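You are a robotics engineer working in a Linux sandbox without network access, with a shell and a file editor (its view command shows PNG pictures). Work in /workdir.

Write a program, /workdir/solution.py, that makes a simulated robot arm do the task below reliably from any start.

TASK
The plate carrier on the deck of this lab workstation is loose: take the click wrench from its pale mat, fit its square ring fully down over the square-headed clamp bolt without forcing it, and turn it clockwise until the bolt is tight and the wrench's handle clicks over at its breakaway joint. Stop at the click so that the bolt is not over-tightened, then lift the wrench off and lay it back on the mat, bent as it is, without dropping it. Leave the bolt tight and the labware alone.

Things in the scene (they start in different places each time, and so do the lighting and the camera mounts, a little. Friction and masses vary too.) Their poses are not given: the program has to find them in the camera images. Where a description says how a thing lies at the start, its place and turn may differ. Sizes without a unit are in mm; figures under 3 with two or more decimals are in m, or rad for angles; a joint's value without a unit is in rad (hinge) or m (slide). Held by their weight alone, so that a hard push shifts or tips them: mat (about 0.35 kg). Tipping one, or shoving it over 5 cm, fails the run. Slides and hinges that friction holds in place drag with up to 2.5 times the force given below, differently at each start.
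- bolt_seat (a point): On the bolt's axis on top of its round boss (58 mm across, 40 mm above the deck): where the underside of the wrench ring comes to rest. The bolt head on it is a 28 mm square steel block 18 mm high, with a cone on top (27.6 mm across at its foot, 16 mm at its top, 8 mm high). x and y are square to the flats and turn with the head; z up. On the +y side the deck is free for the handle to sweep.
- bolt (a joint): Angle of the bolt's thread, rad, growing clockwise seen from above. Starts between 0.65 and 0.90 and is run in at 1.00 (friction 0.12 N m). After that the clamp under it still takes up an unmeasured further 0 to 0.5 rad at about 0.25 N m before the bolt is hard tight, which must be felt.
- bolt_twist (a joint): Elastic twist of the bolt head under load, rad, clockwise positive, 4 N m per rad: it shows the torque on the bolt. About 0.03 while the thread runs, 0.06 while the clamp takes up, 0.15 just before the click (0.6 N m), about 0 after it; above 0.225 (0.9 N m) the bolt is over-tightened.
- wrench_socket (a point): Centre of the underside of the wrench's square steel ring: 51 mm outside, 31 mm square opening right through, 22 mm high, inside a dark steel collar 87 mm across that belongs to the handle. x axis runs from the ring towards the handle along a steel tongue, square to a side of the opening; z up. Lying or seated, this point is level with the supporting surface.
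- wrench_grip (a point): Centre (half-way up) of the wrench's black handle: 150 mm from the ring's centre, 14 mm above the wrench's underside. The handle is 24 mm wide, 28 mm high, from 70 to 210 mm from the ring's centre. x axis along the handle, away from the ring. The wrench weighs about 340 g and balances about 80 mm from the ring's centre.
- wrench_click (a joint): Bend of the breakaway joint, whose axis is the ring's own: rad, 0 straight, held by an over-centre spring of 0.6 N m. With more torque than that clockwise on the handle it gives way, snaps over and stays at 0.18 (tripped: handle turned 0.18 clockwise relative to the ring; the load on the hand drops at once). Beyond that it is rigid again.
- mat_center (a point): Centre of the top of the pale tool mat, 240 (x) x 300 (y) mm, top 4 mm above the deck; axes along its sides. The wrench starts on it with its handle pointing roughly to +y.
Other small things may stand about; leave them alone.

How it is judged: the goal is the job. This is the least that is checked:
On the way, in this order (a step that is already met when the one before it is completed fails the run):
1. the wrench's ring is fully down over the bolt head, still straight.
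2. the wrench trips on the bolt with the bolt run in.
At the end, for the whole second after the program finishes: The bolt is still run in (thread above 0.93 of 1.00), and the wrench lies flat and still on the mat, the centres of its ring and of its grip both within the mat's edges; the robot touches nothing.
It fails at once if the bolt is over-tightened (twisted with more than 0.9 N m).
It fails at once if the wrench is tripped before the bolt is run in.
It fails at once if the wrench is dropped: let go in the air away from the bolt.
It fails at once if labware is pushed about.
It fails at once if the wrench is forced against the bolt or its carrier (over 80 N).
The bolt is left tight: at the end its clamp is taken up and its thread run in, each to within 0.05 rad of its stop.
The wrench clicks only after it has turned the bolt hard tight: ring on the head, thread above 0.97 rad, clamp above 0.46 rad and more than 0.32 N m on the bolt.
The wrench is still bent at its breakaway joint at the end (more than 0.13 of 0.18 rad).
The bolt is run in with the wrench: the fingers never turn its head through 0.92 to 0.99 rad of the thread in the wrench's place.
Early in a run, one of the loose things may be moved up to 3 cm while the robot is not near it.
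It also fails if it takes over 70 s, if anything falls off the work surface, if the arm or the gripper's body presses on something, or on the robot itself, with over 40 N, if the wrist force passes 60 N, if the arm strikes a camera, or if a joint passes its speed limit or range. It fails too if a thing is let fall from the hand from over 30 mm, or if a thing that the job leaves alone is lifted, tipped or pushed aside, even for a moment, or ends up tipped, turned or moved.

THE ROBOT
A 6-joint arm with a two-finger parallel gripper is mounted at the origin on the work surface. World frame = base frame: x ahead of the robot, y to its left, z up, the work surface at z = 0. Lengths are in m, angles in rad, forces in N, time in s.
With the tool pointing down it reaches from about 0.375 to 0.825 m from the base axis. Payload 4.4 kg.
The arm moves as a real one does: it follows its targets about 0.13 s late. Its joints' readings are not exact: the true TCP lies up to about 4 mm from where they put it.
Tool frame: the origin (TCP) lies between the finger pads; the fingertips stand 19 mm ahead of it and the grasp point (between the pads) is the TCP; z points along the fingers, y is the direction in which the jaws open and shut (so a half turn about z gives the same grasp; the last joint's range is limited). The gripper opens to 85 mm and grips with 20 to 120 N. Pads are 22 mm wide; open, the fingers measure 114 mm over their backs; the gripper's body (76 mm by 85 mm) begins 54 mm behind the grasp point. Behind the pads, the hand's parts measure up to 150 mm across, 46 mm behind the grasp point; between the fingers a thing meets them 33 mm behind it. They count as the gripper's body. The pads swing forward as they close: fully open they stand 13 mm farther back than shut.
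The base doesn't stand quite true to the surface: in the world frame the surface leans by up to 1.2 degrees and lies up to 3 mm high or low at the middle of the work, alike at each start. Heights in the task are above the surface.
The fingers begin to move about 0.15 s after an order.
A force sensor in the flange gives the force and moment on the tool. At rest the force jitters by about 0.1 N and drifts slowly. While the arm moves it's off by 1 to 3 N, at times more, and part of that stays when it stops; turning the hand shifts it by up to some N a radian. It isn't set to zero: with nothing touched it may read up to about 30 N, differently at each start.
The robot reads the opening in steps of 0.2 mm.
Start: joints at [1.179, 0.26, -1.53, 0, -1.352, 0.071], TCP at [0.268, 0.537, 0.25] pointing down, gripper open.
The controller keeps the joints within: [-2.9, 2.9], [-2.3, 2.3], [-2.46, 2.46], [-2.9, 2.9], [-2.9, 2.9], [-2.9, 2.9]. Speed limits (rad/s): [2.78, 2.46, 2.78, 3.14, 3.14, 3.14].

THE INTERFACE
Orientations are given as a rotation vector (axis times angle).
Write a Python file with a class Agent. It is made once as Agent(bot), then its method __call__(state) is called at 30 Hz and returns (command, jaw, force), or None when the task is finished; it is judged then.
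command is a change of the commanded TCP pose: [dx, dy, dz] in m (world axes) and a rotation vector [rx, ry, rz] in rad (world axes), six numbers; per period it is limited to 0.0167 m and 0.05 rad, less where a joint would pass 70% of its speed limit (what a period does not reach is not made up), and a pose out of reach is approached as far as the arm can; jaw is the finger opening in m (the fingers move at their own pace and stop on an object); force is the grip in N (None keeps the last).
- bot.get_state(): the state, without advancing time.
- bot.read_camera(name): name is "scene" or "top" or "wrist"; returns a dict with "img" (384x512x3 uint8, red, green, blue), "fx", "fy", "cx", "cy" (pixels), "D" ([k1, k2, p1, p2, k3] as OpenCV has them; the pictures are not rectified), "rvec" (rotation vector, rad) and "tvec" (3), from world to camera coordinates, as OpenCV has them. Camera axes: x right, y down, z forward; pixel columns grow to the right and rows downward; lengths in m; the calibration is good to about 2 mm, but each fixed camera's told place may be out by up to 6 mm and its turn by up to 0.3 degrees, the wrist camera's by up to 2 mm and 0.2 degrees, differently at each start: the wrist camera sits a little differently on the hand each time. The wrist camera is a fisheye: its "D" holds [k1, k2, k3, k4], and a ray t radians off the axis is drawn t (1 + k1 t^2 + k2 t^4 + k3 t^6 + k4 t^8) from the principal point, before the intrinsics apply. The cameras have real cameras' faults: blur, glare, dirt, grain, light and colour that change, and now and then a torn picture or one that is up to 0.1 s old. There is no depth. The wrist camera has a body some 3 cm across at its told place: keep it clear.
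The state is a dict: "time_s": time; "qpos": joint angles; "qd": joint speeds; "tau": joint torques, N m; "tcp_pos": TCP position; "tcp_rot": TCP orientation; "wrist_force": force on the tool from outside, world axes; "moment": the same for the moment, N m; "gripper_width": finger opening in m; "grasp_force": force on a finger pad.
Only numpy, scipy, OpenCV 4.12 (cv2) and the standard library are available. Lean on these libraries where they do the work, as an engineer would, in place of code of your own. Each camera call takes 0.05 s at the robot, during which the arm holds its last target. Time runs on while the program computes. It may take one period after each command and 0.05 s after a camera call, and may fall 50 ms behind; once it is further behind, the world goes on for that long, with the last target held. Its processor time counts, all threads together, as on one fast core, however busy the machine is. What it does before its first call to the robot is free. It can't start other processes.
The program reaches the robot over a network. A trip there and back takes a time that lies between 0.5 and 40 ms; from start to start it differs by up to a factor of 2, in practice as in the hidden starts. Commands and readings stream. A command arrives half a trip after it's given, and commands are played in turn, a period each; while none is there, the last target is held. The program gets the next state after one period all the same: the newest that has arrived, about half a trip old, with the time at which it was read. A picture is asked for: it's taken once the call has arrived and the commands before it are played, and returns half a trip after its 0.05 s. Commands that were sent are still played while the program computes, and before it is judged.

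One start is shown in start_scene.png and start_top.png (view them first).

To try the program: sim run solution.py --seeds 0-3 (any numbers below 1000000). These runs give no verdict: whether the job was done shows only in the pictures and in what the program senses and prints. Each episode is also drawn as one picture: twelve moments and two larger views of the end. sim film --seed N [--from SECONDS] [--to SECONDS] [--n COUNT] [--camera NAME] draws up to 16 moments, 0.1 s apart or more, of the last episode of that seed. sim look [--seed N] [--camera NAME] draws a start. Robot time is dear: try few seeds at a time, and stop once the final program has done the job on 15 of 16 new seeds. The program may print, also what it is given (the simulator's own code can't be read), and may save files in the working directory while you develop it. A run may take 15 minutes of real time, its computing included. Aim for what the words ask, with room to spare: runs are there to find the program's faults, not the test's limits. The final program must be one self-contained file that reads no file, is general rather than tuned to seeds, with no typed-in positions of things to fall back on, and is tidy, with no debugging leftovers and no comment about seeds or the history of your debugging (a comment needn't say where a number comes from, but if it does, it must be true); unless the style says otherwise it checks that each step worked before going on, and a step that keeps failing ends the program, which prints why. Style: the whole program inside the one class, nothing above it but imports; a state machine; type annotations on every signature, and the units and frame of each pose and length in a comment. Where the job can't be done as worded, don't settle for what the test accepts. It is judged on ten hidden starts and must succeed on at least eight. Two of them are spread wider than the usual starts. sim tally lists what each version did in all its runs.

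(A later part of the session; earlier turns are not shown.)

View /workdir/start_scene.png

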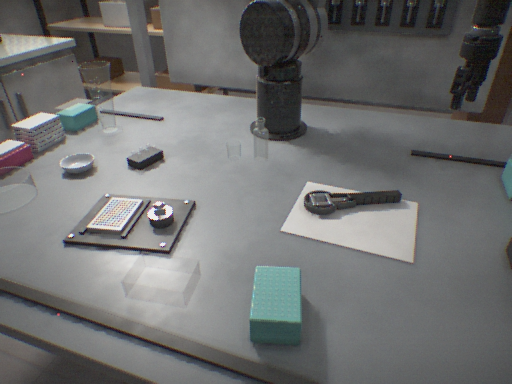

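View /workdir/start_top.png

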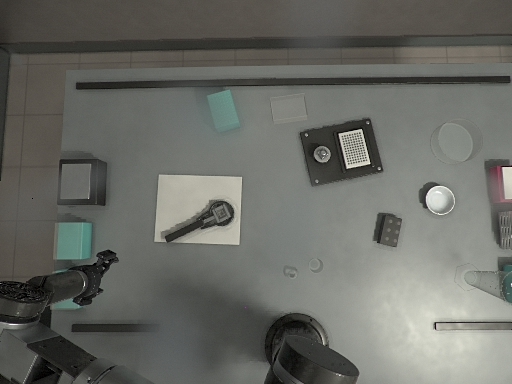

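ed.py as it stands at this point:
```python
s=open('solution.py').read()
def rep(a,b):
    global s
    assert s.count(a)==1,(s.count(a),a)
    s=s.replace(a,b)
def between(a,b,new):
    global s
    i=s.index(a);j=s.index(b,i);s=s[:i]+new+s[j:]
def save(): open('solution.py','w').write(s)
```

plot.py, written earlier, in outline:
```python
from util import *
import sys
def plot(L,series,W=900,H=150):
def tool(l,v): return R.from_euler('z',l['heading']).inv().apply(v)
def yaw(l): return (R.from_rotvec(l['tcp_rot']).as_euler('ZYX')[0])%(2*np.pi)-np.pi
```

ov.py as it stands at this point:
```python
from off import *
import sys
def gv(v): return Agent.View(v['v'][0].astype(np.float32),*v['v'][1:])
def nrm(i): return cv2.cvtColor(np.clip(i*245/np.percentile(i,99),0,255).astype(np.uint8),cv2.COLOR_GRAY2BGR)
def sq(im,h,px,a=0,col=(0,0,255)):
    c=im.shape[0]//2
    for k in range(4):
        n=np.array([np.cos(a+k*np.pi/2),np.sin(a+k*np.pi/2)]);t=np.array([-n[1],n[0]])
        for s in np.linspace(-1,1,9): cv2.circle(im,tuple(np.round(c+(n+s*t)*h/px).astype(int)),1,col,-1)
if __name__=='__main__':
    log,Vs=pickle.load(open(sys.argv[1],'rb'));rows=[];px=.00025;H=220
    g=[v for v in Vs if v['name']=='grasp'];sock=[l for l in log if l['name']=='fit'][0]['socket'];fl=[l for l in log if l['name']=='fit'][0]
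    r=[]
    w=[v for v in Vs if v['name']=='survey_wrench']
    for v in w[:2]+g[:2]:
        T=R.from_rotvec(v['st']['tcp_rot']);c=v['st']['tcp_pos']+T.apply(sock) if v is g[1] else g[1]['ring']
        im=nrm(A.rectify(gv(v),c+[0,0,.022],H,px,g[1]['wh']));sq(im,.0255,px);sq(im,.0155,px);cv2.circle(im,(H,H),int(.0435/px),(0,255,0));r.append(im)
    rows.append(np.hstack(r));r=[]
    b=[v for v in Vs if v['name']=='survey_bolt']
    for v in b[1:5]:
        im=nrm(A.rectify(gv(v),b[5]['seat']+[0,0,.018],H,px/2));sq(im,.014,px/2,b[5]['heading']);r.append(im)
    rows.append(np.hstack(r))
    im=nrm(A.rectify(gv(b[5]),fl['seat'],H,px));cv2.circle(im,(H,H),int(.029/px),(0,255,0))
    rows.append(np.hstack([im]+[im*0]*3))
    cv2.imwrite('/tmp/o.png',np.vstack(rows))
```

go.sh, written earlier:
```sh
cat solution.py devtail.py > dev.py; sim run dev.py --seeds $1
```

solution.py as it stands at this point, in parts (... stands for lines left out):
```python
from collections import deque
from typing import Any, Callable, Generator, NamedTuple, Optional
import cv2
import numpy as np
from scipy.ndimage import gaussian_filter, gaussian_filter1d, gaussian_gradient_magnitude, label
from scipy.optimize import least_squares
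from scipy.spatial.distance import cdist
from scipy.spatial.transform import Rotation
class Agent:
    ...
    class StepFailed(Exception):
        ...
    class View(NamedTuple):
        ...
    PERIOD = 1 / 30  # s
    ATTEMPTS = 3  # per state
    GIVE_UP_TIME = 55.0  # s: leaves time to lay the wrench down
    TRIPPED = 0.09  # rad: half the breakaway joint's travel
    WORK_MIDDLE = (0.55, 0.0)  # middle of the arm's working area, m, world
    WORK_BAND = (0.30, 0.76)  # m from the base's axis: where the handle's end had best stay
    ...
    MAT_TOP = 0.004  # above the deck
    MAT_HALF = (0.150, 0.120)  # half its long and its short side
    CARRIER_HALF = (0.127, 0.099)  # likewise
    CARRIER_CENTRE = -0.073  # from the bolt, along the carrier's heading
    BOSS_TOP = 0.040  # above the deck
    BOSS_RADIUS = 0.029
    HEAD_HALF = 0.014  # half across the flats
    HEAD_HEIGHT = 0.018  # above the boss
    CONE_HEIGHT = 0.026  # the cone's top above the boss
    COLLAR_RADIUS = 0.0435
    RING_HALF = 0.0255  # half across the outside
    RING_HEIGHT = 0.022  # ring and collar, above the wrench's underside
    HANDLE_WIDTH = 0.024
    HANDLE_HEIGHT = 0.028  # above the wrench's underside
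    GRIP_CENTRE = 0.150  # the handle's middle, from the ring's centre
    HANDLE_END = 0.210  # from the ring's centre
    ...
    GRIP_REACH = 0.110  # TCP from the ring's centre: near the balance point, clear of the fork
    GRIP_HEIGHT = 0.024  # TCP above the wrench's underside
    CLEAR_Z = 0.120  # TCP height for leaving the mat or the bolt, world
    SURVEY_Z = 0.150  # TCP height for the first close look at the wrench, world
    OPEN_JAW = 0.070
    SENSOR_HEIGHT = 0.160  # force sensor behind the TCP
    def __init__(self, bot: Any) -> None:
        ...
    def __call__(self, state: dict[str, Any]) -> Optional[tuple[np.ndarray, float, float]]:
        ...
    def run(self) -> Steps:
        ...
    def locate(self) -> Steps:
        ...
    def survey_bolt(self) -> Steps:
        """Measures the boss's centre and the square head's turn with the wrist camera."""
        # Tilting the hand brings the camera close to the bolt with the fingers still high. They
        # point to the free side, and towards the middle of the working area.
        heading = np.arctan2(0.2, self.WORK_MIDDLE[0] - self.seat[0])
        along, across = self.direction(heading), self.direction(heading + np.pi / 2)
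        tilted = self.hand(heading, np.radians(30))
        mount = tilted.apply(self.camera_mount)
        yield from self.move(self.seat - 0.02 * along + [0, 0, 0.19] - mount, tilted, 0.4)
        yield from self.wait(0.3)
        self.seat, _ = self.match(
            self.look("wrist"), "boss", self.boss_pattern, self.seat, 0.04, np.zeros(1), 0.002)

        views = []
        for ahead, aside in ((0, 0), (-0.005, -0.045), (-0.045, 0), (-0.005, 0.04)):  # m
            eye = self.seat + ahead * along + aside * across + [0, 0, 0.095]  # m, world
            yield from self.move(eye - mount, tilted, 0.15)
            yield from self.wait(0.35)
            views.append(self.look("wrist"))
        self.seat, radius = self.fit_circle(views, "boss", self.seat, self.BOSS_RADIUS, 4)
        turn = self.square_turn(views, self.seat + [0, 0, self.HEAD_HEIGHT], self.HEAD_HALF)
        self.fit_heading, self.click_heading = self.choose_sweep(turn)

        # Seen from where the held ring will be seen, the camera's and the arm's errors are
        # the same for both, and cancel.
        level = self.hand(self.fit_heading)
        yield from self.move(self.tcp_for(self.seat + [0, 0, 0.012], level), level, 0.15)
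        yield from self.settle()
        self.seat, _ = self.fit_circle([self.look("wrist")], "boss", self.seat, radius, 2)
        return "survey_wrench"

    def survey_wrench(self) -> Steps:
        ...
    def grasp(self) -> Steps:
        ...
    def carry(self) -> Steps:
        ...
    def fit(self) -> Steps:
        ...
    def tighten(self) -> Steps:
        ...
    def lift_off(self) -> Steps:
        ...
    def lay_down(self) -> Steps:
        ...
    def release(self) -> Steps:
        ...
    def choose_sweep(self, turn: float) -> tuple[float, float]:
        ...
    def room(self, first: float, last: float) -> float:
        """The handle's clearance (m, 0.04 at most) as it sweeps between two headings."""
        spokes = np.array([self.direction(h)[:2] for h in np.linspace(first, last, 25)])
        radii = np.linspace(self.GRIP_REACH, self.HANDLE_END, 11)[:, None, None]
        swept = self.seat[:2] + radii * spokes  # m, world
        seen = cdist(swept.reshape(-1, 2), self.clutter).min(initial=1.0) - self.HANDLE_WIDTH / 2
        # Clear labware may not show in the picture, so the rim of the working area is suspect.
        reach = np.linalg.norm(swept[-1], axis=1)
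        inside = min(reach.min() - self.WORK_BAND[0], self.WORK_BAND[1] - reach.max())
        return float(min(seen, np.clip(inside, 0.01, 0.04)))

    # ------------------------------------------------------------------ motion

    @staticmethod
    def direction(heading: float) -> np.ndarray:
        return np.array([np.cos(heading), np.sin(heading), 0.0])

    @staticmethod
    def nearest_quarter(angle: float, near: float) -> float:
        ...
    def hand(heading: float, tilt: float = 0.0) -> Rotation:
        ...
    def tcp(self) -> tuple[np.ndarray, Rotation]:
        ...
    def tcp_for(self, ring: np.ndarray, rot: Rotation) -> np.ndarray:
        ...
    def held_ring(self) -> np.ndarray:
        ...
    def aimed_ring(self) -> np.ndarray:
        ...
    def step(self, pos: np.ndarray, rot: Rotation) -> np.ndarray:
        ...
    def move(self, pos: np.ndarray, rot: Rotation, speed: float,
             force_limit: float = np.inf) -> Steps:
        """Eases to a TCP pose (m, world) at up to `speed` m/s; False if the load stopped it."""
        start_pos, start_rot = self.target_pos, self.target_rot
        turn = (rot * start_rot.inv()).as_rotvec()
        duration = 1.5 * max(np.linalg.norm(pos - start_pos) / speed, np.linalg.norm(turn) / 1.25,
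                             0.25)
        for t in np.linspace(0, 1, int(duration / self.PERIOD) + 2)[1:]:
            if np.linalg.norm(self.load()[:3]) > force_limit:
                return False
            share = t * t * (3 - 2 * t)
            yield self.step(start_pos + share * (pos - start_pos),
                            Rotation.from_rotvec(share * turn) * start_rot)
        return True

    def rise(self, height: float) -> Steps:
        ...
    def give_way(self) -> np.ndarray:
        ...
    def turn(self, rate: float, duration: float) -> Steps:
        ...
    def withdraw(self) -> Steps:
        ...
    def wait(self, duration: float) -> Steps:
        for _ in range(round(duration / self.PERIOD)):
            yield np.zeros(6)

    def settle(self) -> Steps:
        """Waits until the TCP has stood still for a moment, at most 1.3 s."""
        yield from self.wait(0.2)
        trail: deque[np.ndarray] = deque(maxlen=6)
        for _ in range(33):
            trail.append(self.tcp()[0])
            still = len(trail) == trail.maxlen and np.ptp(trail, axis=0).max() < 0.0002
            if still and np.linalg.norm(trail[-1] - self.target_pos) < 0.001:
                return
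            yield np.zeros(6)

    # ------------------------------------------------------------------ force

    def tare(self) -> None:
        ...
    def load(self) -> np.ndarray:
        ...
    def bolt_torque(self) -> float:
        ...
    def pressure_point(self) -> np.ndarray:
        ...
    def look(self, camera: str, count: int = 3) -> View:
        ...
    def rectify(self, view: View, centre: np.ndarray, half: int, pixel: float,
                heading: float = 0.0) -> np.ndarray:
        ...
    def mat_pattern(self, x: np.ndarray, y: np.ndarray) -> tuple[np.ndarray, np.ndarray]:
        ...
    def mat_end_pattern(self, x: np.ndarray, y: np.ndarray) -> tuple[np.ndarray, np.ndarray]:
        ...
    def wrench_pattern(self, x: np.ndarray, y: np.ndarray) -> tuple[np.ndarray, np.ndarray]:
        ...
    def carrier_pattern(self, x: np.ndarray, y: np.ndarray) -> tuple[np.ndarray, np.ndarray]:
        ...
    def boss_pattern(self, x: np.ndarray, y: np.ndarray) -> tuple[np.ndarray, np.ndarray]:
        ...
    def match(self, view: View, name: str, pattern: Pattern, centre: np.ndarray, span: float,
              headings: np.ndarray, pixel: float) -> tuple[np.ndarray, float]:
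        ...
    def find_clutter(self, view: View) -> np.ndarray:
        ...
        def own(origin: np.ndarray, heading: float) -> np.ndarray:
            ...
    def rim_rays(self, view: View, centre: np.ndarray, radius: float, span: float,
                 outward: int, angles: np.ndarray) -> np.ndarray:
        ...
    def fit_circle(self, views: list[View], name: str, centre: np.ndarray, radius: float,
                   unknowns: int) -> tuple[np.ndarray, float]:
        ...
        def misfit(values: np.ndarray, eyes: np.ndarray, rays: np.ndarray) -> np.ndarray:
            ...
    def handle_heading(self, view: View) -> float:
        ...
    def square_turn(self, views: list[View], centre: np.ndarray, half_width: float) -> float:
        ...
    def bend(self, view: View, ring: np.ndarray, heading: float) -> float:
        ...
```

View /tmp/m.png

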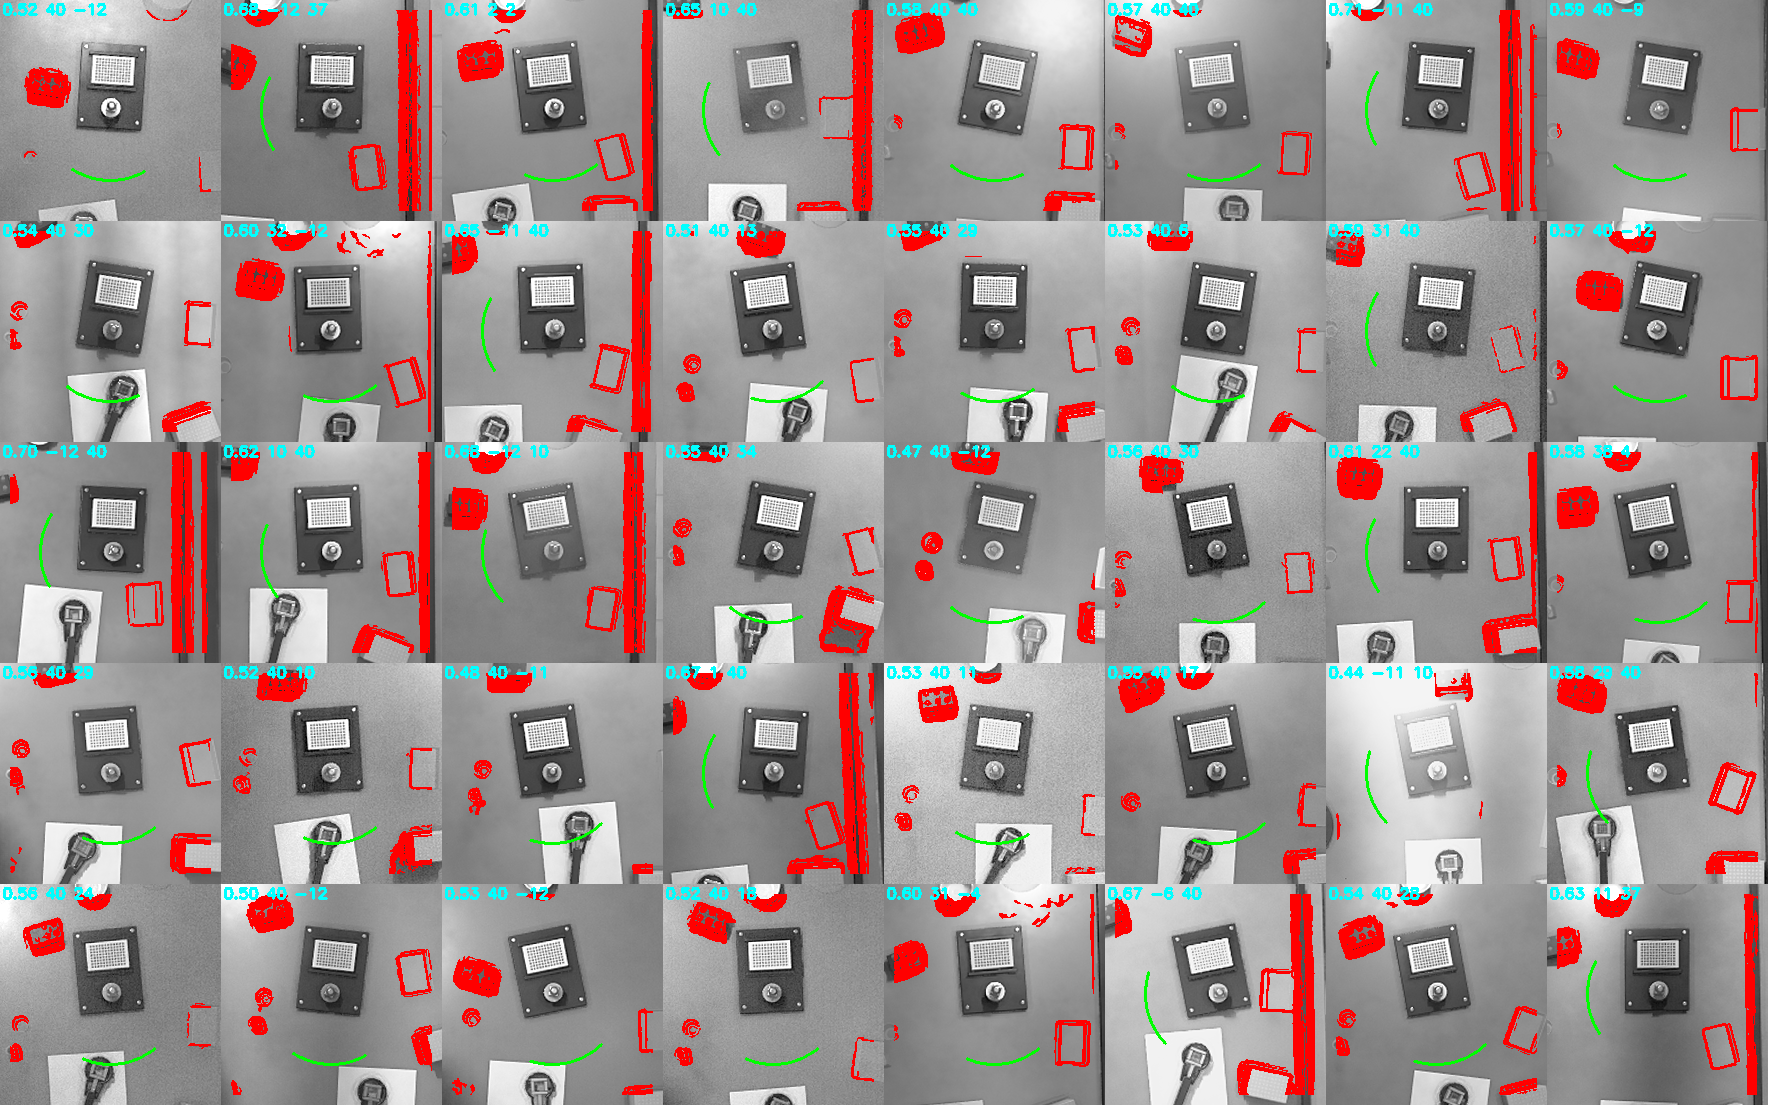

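```bash
cd /workdir; python3 - <<'E'
from ed import *
between('''        # Clear labware may not show''','''    # ------------------------------------------------------------------ motion''','''        reach = np.linalg.norm(swept[-1], axis=1)  # the handle's end from the base's axis, m
        from_base = reach.min() - self.WORK_BAND[0]
        # Clear labware may not show in the picture, so the working area's far rim is suspect.
        from_rim = np.clip(self.WORK_BAND[1] - reach.max(), 0.01, 0.04)
        return float(min(seen, from_base, from_rim))

''')
save()
E
mv data/r_* old; for s in 137 139 122 11; do sh go.sh $s; done; python3 summ.py data/r_*; sim tally | tail -1
```

```text
seed 137: ran (49.63 s, 0.67 s of it while the program computed)
  peaks (forces smoothed over 0.04 s; joint_speed as a share of its limit): {'wrist_N': 18.09, 'joint_speed': 0.5}
  printed:
    [0.0]locate [0.1]survey_bolt [11.4]survey_wrench [16.4]grasp [20.9]carry [24.5]fit [30.7]tighten Clicked: the torque fell by 0.52 N m and the bend is 0.18 rad.
    [37.5]lift_off [40.0]lay_down [46.2]release Bolt tight, wrench back on its mat.
    data/r_22965_707_-126.pkl
seed 137 drawn, picture: /workdir/pics/film_57_137.png
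1 run
seed 139: ran (53.96 s, 0.69 s of it while the program computed)
  peaks (forces smoothed over 0.04 s; joint_speed as a share of its limit): {'wrist_N': 25.87, 'joint_speed': 0.49}
  printed:
    [0.0]locate [0.1]survey_bolt [11.5]survey_wrench [17.2]grasp [21.9]carry [27.2]fit [33.9]tighten Clicked: the torque fell by 0.46 N m and the bend is 0.19 rad.
    [40.1]lift_off [42.6]lay_down [50.5]release Bolt tight, wrench back on its mat.
    data/r_23012_669_-171.pkl
seed 139 drawn, picture: /workdir/pics/film_58_139.png
1 run
seed 122: ran (53.1 s, 0.69 s of it while the program computed)
  peaks (forces smoothed over 0.04 s; joint_speed as a share of its limit): {'wrist_N': 21.25, 'joint_speed': 0.57}
  printed:
    [0.0]locate [0.1]survey_bolt [11.8]survey_wrench [17.6]grasp [22.2]carry [26.8]fit [32.9]tighten Clicked: the torque fell by 0.54 N m and the bend is 0.18 rad.
    [40.5]lift_off [42.9]lay_down [49.6]release Bolt tight, wrench back on its mat.
    data/r_23057_615_-154.pkl
seed 122 drawn, picture: /workdir/pics/film_59_122.png
1 run
seed 11: ran (27.31 s, 0.39 s of it while the program computed)
  peaks (forces smoothed over 0.04 s; joint_speed as a share of its limit): {'wrist_N': 2.89, 'joint_speed': 0.7}
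  printed:
    [0.0]locate [0.1]survey_bolt survey_bolt: the boss's edge does not fit its circle
    [11.8]survey_bolt survey_bolt: the boss's edge does not fit its circle
    [17.8]survey_bolt survey_bolt: the boss's edge does not fit its circle
    Gave up, survey_bolt failed: the boss's edge does not fit its circle
    data/r_23087_433_-170.pkl
seed 11 drawn, picture: /workdir/pics/film_60_11.png
1 run
r_22965_707_-126  T48 ch95 h195>154 caught0.0 z0 -2.2 off [ 0.4  1.9 -1.5] peak0.71 after0.63 max after 0.63 min-0.09 free0.03 bend0.18 F: grasp16 fit4 turn21 lift14 lay19 q6 1.86 sock [111.3   0.7  29.1]
r_23012_669_-171  T52 ch80 h181>140 caught0.0 z0 -3.3 off [-0.5 -0.6 -2.2] peak0.51 after0.02 max after 0.09 min-0.06 free-0.09 bend0.19 F: grasp19 fit4 turn25 lift14 lay21 q6 2.63 sock [110.1  -0.   26. ]
r_23057_615_-154  T52 ch85 h197>144 caught0.0 z0 -1.6 off [ 0.3  0.5 -1.3] peak0.62 after0.10 max after 0.10 min-0.07 free0.01 bend0.18 F: grasp20 fit4 turn19 lift20 lay23 q6 2.31 sock [109.7  -0.1  26.1]
data/r_23087_433_-170.pkl no tighten
The program as it stands hasn't run.
```

```bash
cd /workdir; sim tally | tail -3; python3 -c "
import pickle,glob
log,V=pickle.load(open(glob.glob('data/r_23087*')[0],'rb'))
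for l in log[:200:20]: print(round(l['time_s'],1),l['qpos'].round(2),(l['tcp_pos']-l['cp']).round(3))"; python3 plot.py data/r_22965* data/r_23012*
```

View /tmp/p.png

View /workdir/pics/film_58_139.png

```text
version 11, probe3.py: 20 runs, on seeds 120-139; peak wrist force 0 N, highest fall 0 mm, largest shift of a thing to be left alone 0 mm
version 12, dev.py: 4 runs, on seeds 11,122,137,139; peak wrist force 26 N, highest fall 0 mm, largest shift of a thing to be left alone 0 mm
The program as it stands hasn't run.
0.0 [ 1.18  0.26 -1.53  0.   -1.35  0.07] [0. 0. 0.]
1.3 [ 1.17  0.22 -1.59 -0.03 -1.34 -0.04] [-0.008  0.022  0.003]
2.0 [ 1.11 -0.   -1.88 -0.17 -1.22 -0.57] [-0.013  0.039  0.007]
2.6 [ 0.88 -0.41 -2.31 -0.26 -0.98 -1.52] [-0.013  0.044  0.009]
3.3 [ 0.36 -0.6  -2.46  0.07 -0.83 -2.86] [-0.018  0.065  0.016]
4.0 [ 0.6  -0.51 -2.46 -0.23 -0.72 -2.9 ] [-0.033  0.228  0.036]
4.6 [ 0.67 -0.43 -2.46 -0.37 -0.63 -2.9 ] [-0.026  0.275  0.028]
5.5 [ 0.66 -0.31 -2.46 -0.42 -0.53 -2.84] [-0.023  0.279  0.058]
6.2 [ 0.64 -0.14 -2.46 -0.57 -0.38 -2.69] [-0.016  0.28   0.031]
7.0 [ 0.53 -0.09 -2.4  -0.46 -0.34 -2.88] [-0.016  0.278  0.032]
```

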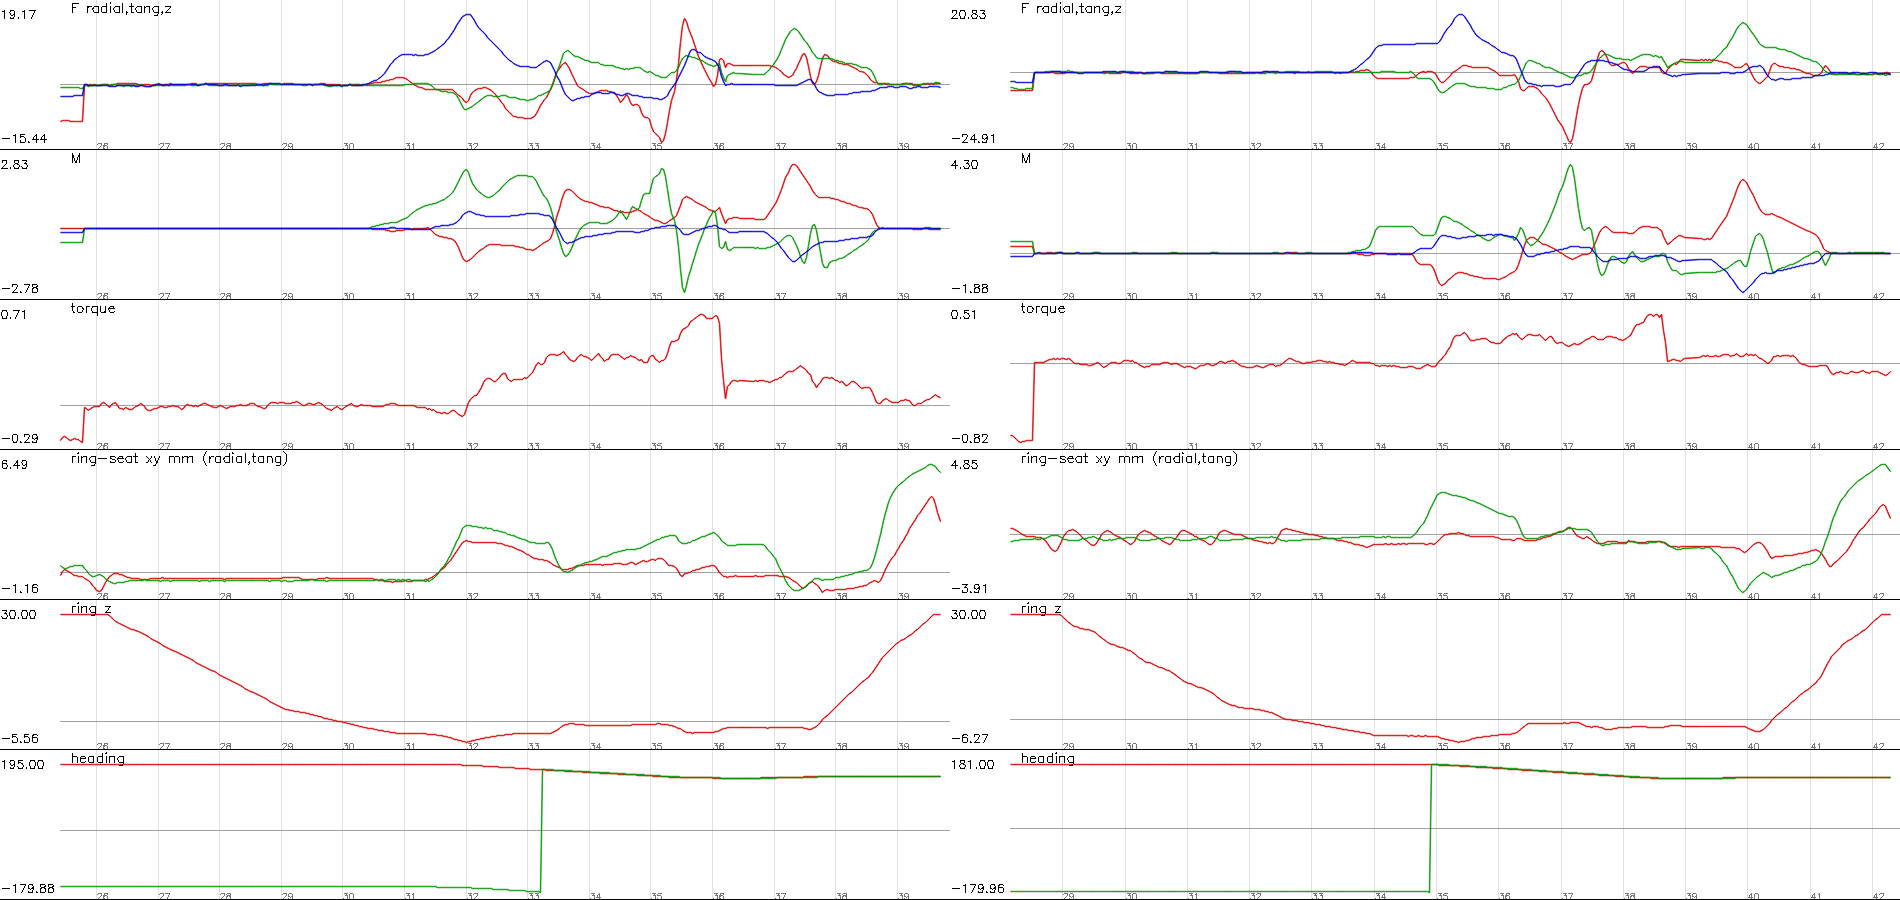

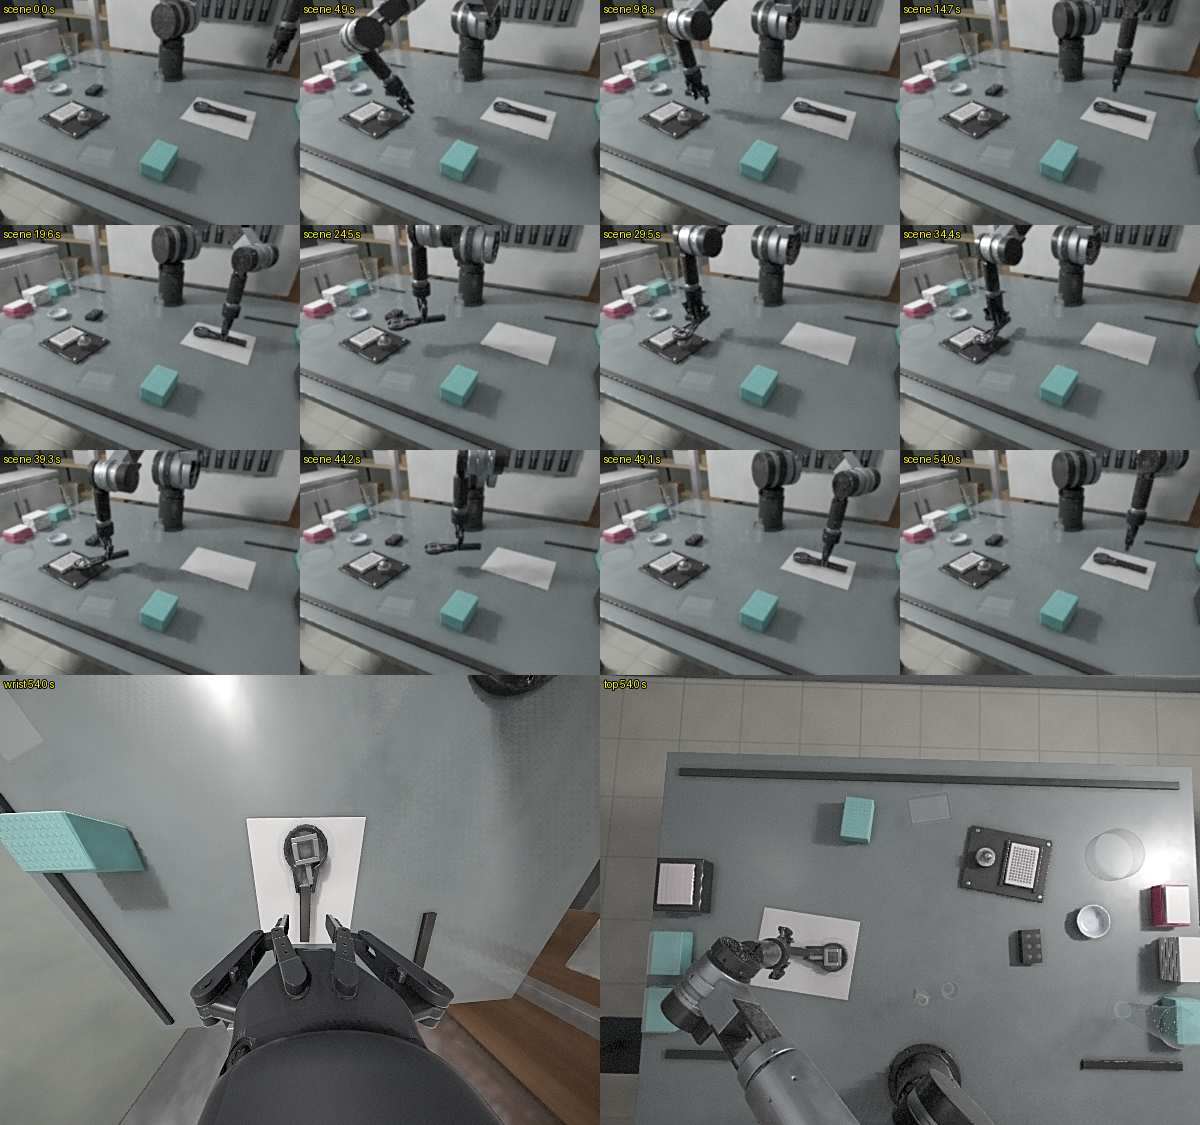

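```bash
cd /workdir; python3 - <<'E'
from ed import *
rep('''        # point to the free side, and towards the middle of the working area.
        heading = np.arctan2(0.2, self.WORK_MIDDLE[0] - self.seat[0])
''','''        # point to the free side, and inwards if the bolt is far out.
        heading = np.arctan2(0.2, min(self.WORK_MIDDLE[0] - self.seat[0], 0.0))
''')
rep('''tilted, 0.4)
        yield from self.wait(0.3)
''','''tilted, 0.4)
        yield from self.settle()
''')
between('''        start_pos, start_rot =''','''        return True
''','''        start = self.target_pos
        # Going by yaw, not the shortest way, keeps the last joint from winding to its limit.
        angles = Rotation.concatenate([self.target_rot, rot]).as_euler("ZYX")
        angles[:, 2] %= 2 * np.pi
        turn = angles[1] - angles[0]
        duration = 1.5 * max(np.linalg.norm(pos - start) / speed, np.linalg.norm(turn) / 1.25, 0.25)
        for t in np.linspace(0, 1, int(duration / self.PERIOD) + 2)[1:]:
            if np.linalg.norm(self.load()[:3]) > force_limit:
                return False
            share = t * t * (3 - 2 * t)
            yield self.step(start + share * (pos - start),
                            Rotation.from_euler("ZYX", angles[0] + share * turn))
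''')
rep('''                return
            yield np.zeros(6)
''','''                return
            yield np.zeros(6)
        if np.linalg.norm(trail[-1] - self.target_pos) > 0.008:
            self.target_pos, self.target_rot = self.tcp()
            raise self.StepFailed("the arm did not reach its target")
''')
rep("stood still for a moment, at most 1.3 s.","stood still on its target for a moment, at most 1.3 s.")
save()
E
mv data/r_* old; cat solution.py devtail.py > inj.py; cat >> inj.py <<'E'
_B2=Agent
class Agent(_B2):
    def release(s):
        click=s.heading-0.06
        yield from super().release()
        yield from s.rise(.15); s.socket=np.array([.11,0,.024])
        yield from _Base.survey_bolt(s)
        d=s.nearest_quarter(s.fit_heading,click+.26)-click
        print(f'head now {d:.3f} rad anticlockwise of the last hand heading; vs carrier {s.nearest_quarter(s.fit_heading,s.carrier_heading)-s.carrier_heading:.3f}')
        return 'done'
E
sim run inj.py --seeds 11; sim run inj.py --seeds 121; sim run inj.py --seeds 130; python3 summ.py data/r_*; sim tally | tail -2
```

```text
seed 11: ran (57.78 s, 0.57 s of it while the program computed)
  peaks (forces smoothed over 0.04 s; joint_speed as a share of its limit): {'wrist_N': 20.03, 'joint_speed': 0.57}
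  printed:
    [0.0]locate [0.1]survey_bolt [11.4]survey_wrench [15.6]grasp [20.3]carry [24.1]fit [30.0]tighten Clicked: the torque fell by 0.51 N m and the bend is 0.19 rad.
    [35.5]lift_off [37.7]lay_down [44.2]release head now 0.328 rad anticlockwise of the last hand heading; vs carrier -0.209
    Bolt tight, wrench back on its mat.
    data/r_23175_432_-166.pkl
seed 11 drawn, picture: /workdir/pics/film_61_11.png
1 run
seed 121: ran (67.18 s, 0.58 s of it while the program computed)
  peaks (forces smoothed over 0.04 s; joint_speed as a share of its limit): {'wrist_N': 22.14, 'joint_speed': 0.5}
  printed:
    [0.0]locate [0.1]survey_bolt [12.4]survey_wrench [18.6]grasp [23.4]carry [28.9]fit [35.0]tighten Clicked: the torque fell by 0.58 N m and the bend is 0.18 rad.
    [42.6]lift_off [45.1]lay_down [52.7]release head now 0.339 rad anticlockwise of the last hand heading; vs carrier -0.157
    Bolt tight, wrench back on its mat.
    data/r_23231_682_-157.pkl
seed 121 drawn, picture: /workdir/pics/film_62_121.png
1 run
seed 130: ran (62.0 s, 0.68 s of it while the program computed)
  peaks (forces smoothed over 0.04 s; joint_speed as a share of its limit): {'wrist_N': 20.37, 'joint_speed': 0.59}
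  printed:
    [0.0]locate [0.1]survey_bolt [11.5]survey_wrench [16.5]grasp [21.2]carry [25.8]fit [32.1]tighten Clicked: the torque fell by 0.54 N m and the bend is 0.20 rad.
    [39.2]lift_off [41.6]lay_down [48.3]release head now 0.339 rad anticlockwise of the last hand heading; vs carrier -0.227
    Bolt tight, wrench back on its mat.
    data/r_23287_647_-123.pkl
seed 130 drawn, picture: /workdir/pics/film_63_130.png
1 run
r_23175_432_-166  T56 ch80 h80>49 caught0.0 z0 -1.0 off [ 1.1 -0.3 -0.2] peak0.59 after0.05 max after 0.12 min-0.04 free-0.00 bend0.19 F: grasp18 fit4 turn13 lift9 lay23 q6 2.26 sock [110.4  -0.   25.6]
r_23231_682_-157  T66 ch90 h207>152 caught0.0 z0 -2.2 off [0.6 2.2 0.1] peak0.70 after0.10 max after 0.22 min-0.05 free0.01 bend0.18 F: grasp23 fit4 turn22 lift15 lay23 q6 2.31 sock [110.4   0.5  26.2]
r_23287_647_-123  T60 ch90 h197>148 caught0.0 z0 -2.5 off [ 1.   0.3 -1.4] peak0.65 after0.10 max after 0.18 min-0.04 free0.02 bend0.20 F: grasp20 fit4 turn20 lift19 lay22 q6 2.28 sock [110.4   0.4  26.3]
version 13, inj.py: 3 runs, on seeds 11,121,130; peak wrist force 22 N, highest fall 0 mm, largest shift of a thing to be left alone 0 mm
The program as it stands hasn't run.
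```

```bash
cd /workdir; python3 - <<'E'
from plot import *
for f,d in zip(sorted(glob.glob('data/r_*')),(.328,.339,.339)):
    log,V=pickle.load(open(f,'rb'));T=[l for l in log if l['name']=='tighten']
    h=np.unwrap([yaw(l) for l in T]);c=np.array([l['heading'] for l in T]);h+=np.round((c[0]-h[0])/2/np.pi)*2*np.pi;q=np.array([l['tq'] for l in T]);k=q.argmax()
    print(f,'hand angle from last heading -> torque');print([(round(float(h[i]-c.min()),3),round(float(q[i]),2)) for i in range(k-45,k+16,3)])
    print('start',[(round(float(c[0]-h[i]),3),round(float(q[i]),2)) for i in range(24,80,4)])
E
```

```text
data/r_23175_432_-166.pkl hand angle from last heading -> torque
[(0.28, 0.34), (0.26, 0.38), (0.24, 0.34), (0.221, 0.37), (0.202, 0.36), (0.181, 0.34), (0.161, 0.37), (0.141, 0.38), (0.123, 0.35), (0.103, 0.37), (0.083, 0.44), (0.065, 0.45), (0.051, 0.52), (0.039, 0.56), (0.028, 0.57), (0.019, 0.59), (0.01, 0.13), (0.003, 0.02), (-0.0, 0.06), (-0.0, 0.08), (-0.0, 0.07)]
start [(0.005, -0.01), (0.012, -0.02), (0.019, 0.0), (0.032, 0.17), (0.046, 0.14), (0.062, 0.13), (0.081, 0.17), (0.103, 0.21), (0.128, 0.25), (0.155, 0.23), (0.181, 0.25), (0.208, 0.31), (0.235, 0.3), (0.265, 0.33)]
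data/r_23231_682_-157.pkl hand angle from last heading -> torque
[(0.295, 0.29), (0.275, 0.27), (0.255, 0.29), (0.235, 0.28), (0.215, 0.32), (0.195, 0.28), (0.175, 0.27), (0.155, 0.25), (0.135, 0.25), (0.116, 0.3), (0.096, 0.32), (0.076, 0.39), (0.056, 0.46), (0.039, 0.56), (0.027, 0.59), (0.018, 0.7), (0.01, 0.62), (0.004, 0.1), (0.0, 0.11), (-0.0, 0.12), (-0.001, 0.11)]
start [(0.007, -0.05), (0.015, -0.02), (0.026, 0.07), (0.039, 0.14), (0.053, 0.16), (0.071, 0.14), (0.091, 0.17), (0.114, 0.15), (0.139, 0.13), (0.166, 0.26), (0.193, 0.29), (0.22, 0.26), (0.246, 0.26), (0.273, 0.25)]
data/r_23287_647_-123.pkl hand angle from last heading -> torque
[(0.265, 0.32), (0.245, 0.31), (0.225, 0.31), (0.205, 0.32), (0.185, 0.26), (0.165, 0.21), (0.145, 0.25), (0.125, 0.27), (0.105, 0.4), (0.085, 0.43), (0.068, 0.47), (0.053, 0.54), (0.042, 0.54), (0.032, 0.57), (0.024, 0.6), (0.016, 0.65), (0.008, 0.34), (0.002, 0.1), (0.0, 0.11), (-0.0, 0.11), (-0.0, 0.09)]
start [(0.007, -0.03), (0.015, 0.0), (0.025, 0.17), (0.038, 0.17), (0.052, 0.2), (0.07, 0.18), (0.09, 0.2), (0.113, 0.16), (0.138, 0.2), (0.164, 0.19), (0.191, 0.19), (0.218, 0.17), (0.245, 0.19), (0.272, 0.19)]
```

```bash
cd /workdir; awk 'length>100' solution.py; for r in 300-303 304-309 310-315; do sim run solution.py --seeds $r | grep -v -E "drawn|printed"; sim tally | tail -1; done
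```

```text
seed 300: ran (47.58 s, 0.57 s of it while the program computed)
  peaks (forces smoothed over 0.04 s; joint_speed as a share of its limit): {'wrist_N': 16.63, 'joint_speed': 0.57}
    Clicked: the torque fell by 0.60 N m and the bend is 0.19 rad.
    Bolt tight, wrench back on its mat.
seed 301: ran (9.64 s, 0.39 s of it while the program computed)
  peaks (forces smoothed over 0.04 s; joint_speed as a share of its limit): {'wrist_N': 0.71, 'joint_speed': 0.34}
    survey_bolt: the boss is not to be seen (match 0.31)
    survey_bolt: the boss is not to be seen (match 0.31)
    survey_bolt: the boss is not to be seen (match 0.32)
    Gave up, survey_bolt failed: the boss is not to be seen (match 0.32)
seed 302: ran (55.33 s, 0.56 s of it while the program computed)
  peaks (forces smoothed over 0.04 s; joint_speed as a share of its limit): {'wrist_N': 18.98, 'joint_speed': 0.52}
    Clicked: the torque fell by 0.53 N m and the bend is 0.20 rad.
    Bolt tight, wrench back on its mat.
seed 303: ran (51.28 s, 0.57 s of it while the program computed)
  peaks (forces smoothed over 0.04 s; joint_speed as a share of its limit): {'wrist_N': 26.48, 'joint_speed': 0.54}
    Clicked: the torque fell by 0.50 N m and the bend is 0.17 rad.
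    Bolt tight, wrench back on its mat.
4 run
version 14, solution.py as it stands: 4 runs, on seeds 300-303; peak wrist force 26 N, highest fall 0 mm, largest shift of a thing to be left alone 0 mm
seed 304: ran (48.24 s, 0.62 s of it while the program computed)
  peaks (forces smoothed over 0.04 s; joint_speed as a share of its limit): {'wrist_N': 26.21, 'joint_speed': 0.37}
    Clicked: the torque fell by 0.57 N m and the bend is 0.17 rad.
    Bolt tight, wrench back on its mat.
seed 305: ran (53.75 s, 0.53 s of it while the program computed)
  peaks (forces smoothed over 0.04 s; joint_speed as a share of its limit): {'wrist_N': 18.99, 'joint_speed': 0.52}
    Clicked: the torque fell by 0.42 N m and the bend is 0.19 rad.
    Bolt tight, wrench back on its mat.
seed 306: ran (52.18 s, 0.57 s of it while the program computed)
  peaks (forces smoothed over 0.04 s; joint_speed as a share of its limit): {'wrist_N': 21.47, 'joint_speed': 0.38}
    Clicked: the torque fell by 0.41 N m and the bend is 0.18 rad.
    Bolt tight, wrench back on its mat.
seed 307: ran (49.06 s, 0.55 s of it while the program computed)
  peaks (forces smoothed over 0.04 s; joint_speed as a share of its limit): {'wrist_N': 24.57, 'joint_speed': 0.39}
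    Clicked: the torque fell by 0.40 N m and the bend is 0.20 rad.
    Bolt tight, wrench back on its mat.
seed 308: ran (50.14 s, 0.6 s of it while the program computed)
  peaks (forces smoothed over 0.04 s; joint_speed as a share of its limit): {'wrist_N': 24.79, 'joint_speed': 0.57}
    Clicked: the torque fell by 0.51 N m and the bend is 0.18 rad.
    Bolt tight, wrench back on its mat.
seed 309: ran (49.4 s, 0.61 s of it while the program computed)
  peaks (forces smoothed over 0.04 s; joint_speed as a share of its limit): {'wrist_N': 24.97, 'joint_speed': 0.38}
    Clicked: the torque fell by 0.53 N m and the bend is 0.18 rad.
    Bolt tight, wrench back on its mat.
6 run
version 14, solution.py as it stands: 10 runs, on seeds 300-309; peak wrist force 26 N, highest fall 0 mm, largest shift of a thing to be left alone 0 mm
seed 310: ran (51.28 s, 0.57 s of it while the program computed)
  peaks (forces smoothed over 0.04 s; joint_speed as a share of its limit): {'wrist_N': 21.48, 'joint_speed': 0.37}
    Clicked: the torque fell by 0.43 N m and the bend is 0.19 rad.
    Bolt tight, wrench back on its mat.
seed 311: ran (50.84 s, 0.57 s of it while the program computed)
  peaks (forces smoothed over 0.04 s; joint_speed as a share of its limit): {'wrist_N': 26.2, 'joint_speed': 0.37}
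    Clicked: the torque fell by 0.49 N m and the bend is 0.16 rad.
    Bolt tight, wrench back on its mat.
seed 312: ran (50.82 s, 0.57 s of it while the program computed)
  peaks (forces smoothed over 0.04 s; joint_speed as a share of its limit): {'wrist_N': 23.9, 'joint_speed': 0.5}
    Clicked: the torque fell by 0.53 N m and the bend is 0.18 rad.
    Bolt tight, wrench back on its mat.
seed 313: ran (51.85 s, 0.62 s of it while the program computed)
  peaks (forces smoothed over 0.04 s; joint_speed as a share of its limit): {'wrist_N': 18.87, 'joint_speed': 0.46}
    Clicked: the torque fell by 0.55 N m and the bend is 0.19 rad.
    Bolt tight, wrench back on its mat.
seed 314: ran (50.15 s, 0.57 s of it while the program computed)
  peaks (forces smoothed over 0.04 s; joint_speed as a share of its limit): {'wrist_N': 24.73, 'joint_speed': 0.52}
    Clicked: the torque fell by 0.49 N m and the bend is 0.19 rad.
    Bolt tight, wrench back on its mat.
seed 315: ran (49.04 s, 0.62 s of it while the program computed)
  peaks (forces smoothed over 0.04 s; joint_speed as a share of its limit): {'wrist_N': 20.92, 'joint_speed': 0.49}
    Clicked: the torque fell by 0.50 N m and the bend is 0.20 rad.
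    Bolt tight, wrench back on its mat.
6 run
version 14, solution.py as it stands: 16 runs, on seeds 300-315; peak wrist force 26 N, highest fall 0 mm, largest shift of a thing to be left alone 0 mm
```

```bash
cd /workdir; cp solution.py v14.py; mv data/r_* old; sh go.sh 301 | head -5; python3 - <<'E'
from ov import *
log,Vs=pickle.load(open(glob.glob('data/r_*')[0],'rb'));v=[v for v in Vs if v['name']=='survey_bolt'][0]
print(v['seat'],v['ch'],v['mat'])
a=cv2.cvtColor(Vs[0]['v'][0],cv2.COLOR_GRAY2BGR);b=cv2.cvtColor(v['v'][0],cv2.COLOR_GRAY2BGR)
cv2.imwrite('/tmp/o.png',np.hstack([a,b,nrm(A.rectify(gv(v),v['seat'],192,.0005))[:384]]))
E
```

View /tmp/o.png

```text
seed 301: ran (9.65 s, 0.4 s of it while the program computed)
  peaks (forces smoothed over 0.04 s; joint_speed as a share of its limit): {'wrist_N': 0.7, 'joint_speed': 0.34}
  printed:
    [0.0]locate [0.1]survey_bolt survey_bolt: the boss is not to be seen (match 0.31)
    [4.3]survey_bolt survey_bolt: the boss is not to be seen (match 0.31)
[0.8 0.4 0. ] 1.5707963267948966 [0.6 0.1 0. ]
```

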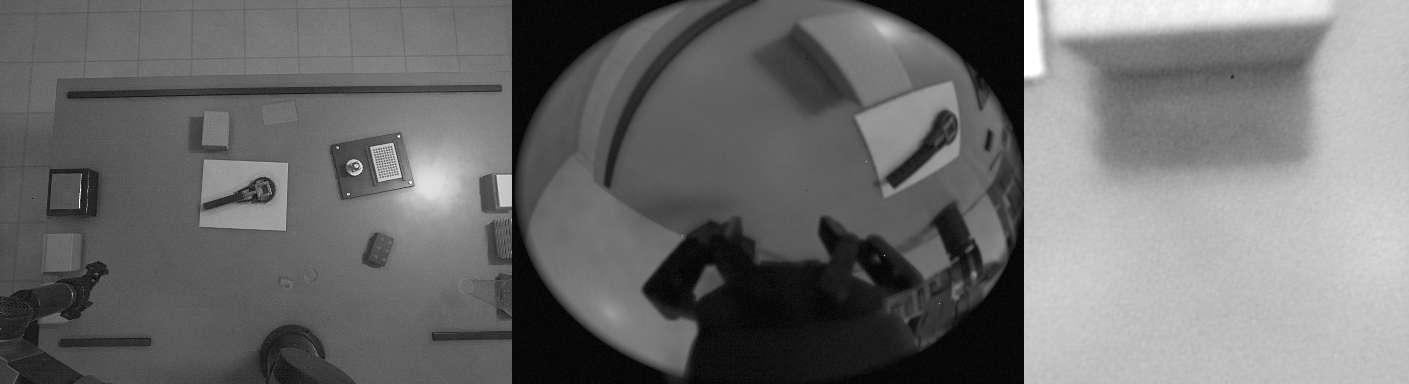

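```bash
cd /workdir; python3 -c "
import cv2,glob,numpy as np
T=[]
for s in [300]+list(range(302,316)):
    i=cv2.imread(glob.glob(f'pics/film_*_{s}.png')[0]);t=i[745:1025,170:430].copy();cv2.putText(t,str(s),(5,270),0,.7,(0,255,255),2);T.append(t)
cv2.imwrite('/tmp/a.png',np.vstack([np.hstack(T[i:i+5]) for i in (0,5,10)]))"; cmp solution.py v14.py && sim tally | tail -2; mkdir -p dev; for f in *.py go.sh data old snaps; do [ $f != solution.py ] && mv $f dev/; done; rm -rf __pycache__; ls; grep -c -i -E "seed|pickle|open\(|debug" solution.py
```

View /tmp/a.png

```text
version 14, solution.py as it stands: 16 runs, on seeds 300-315; peak wrist force 26 N, highest fall 0 mm, largest shift of a thing to be left alone 0 mm
version 15, dev.py: 1 runs, on seeds 301; peak wrist force 1 N, highest fall 0 mm, largest shift of a thing to be left alone 0 mm
dev
pics
solution.py
start_scene.png
start_top.png
0
```

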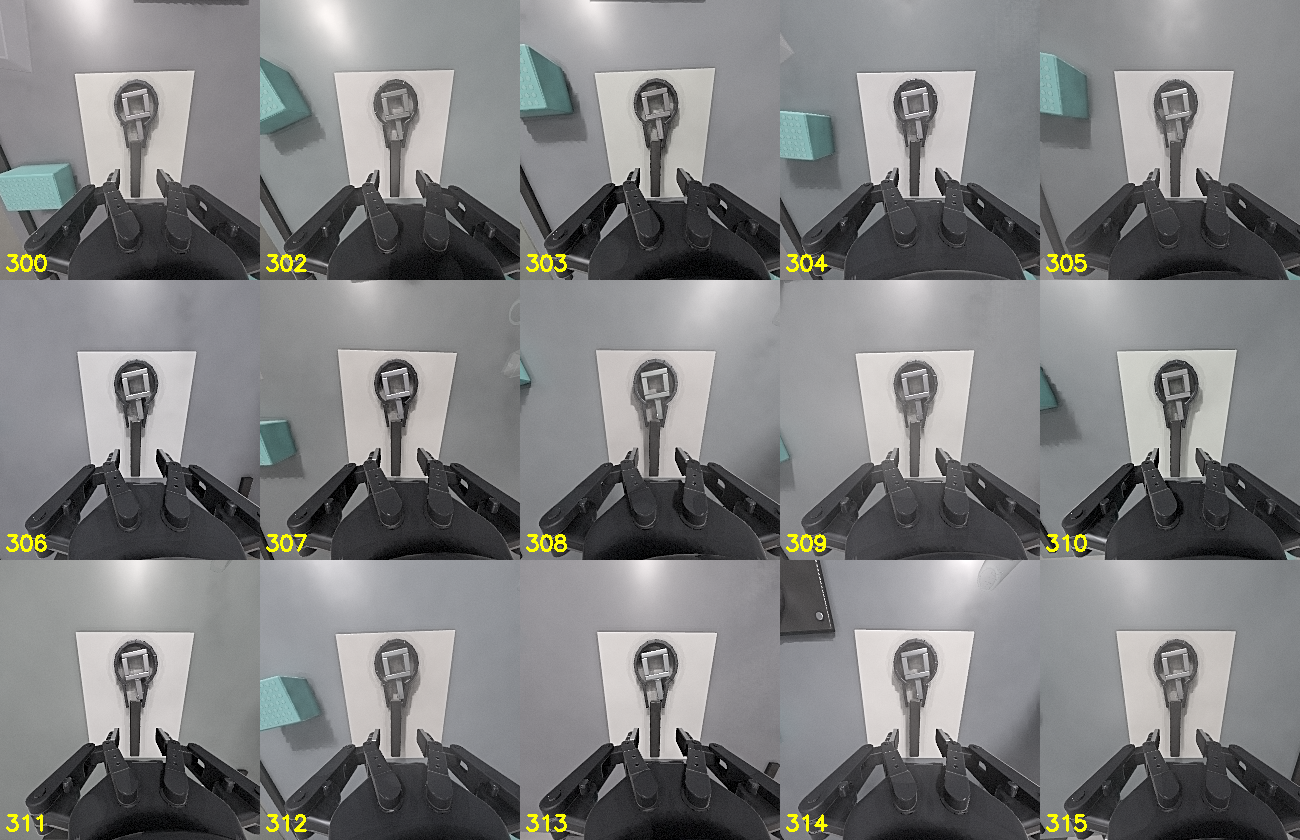

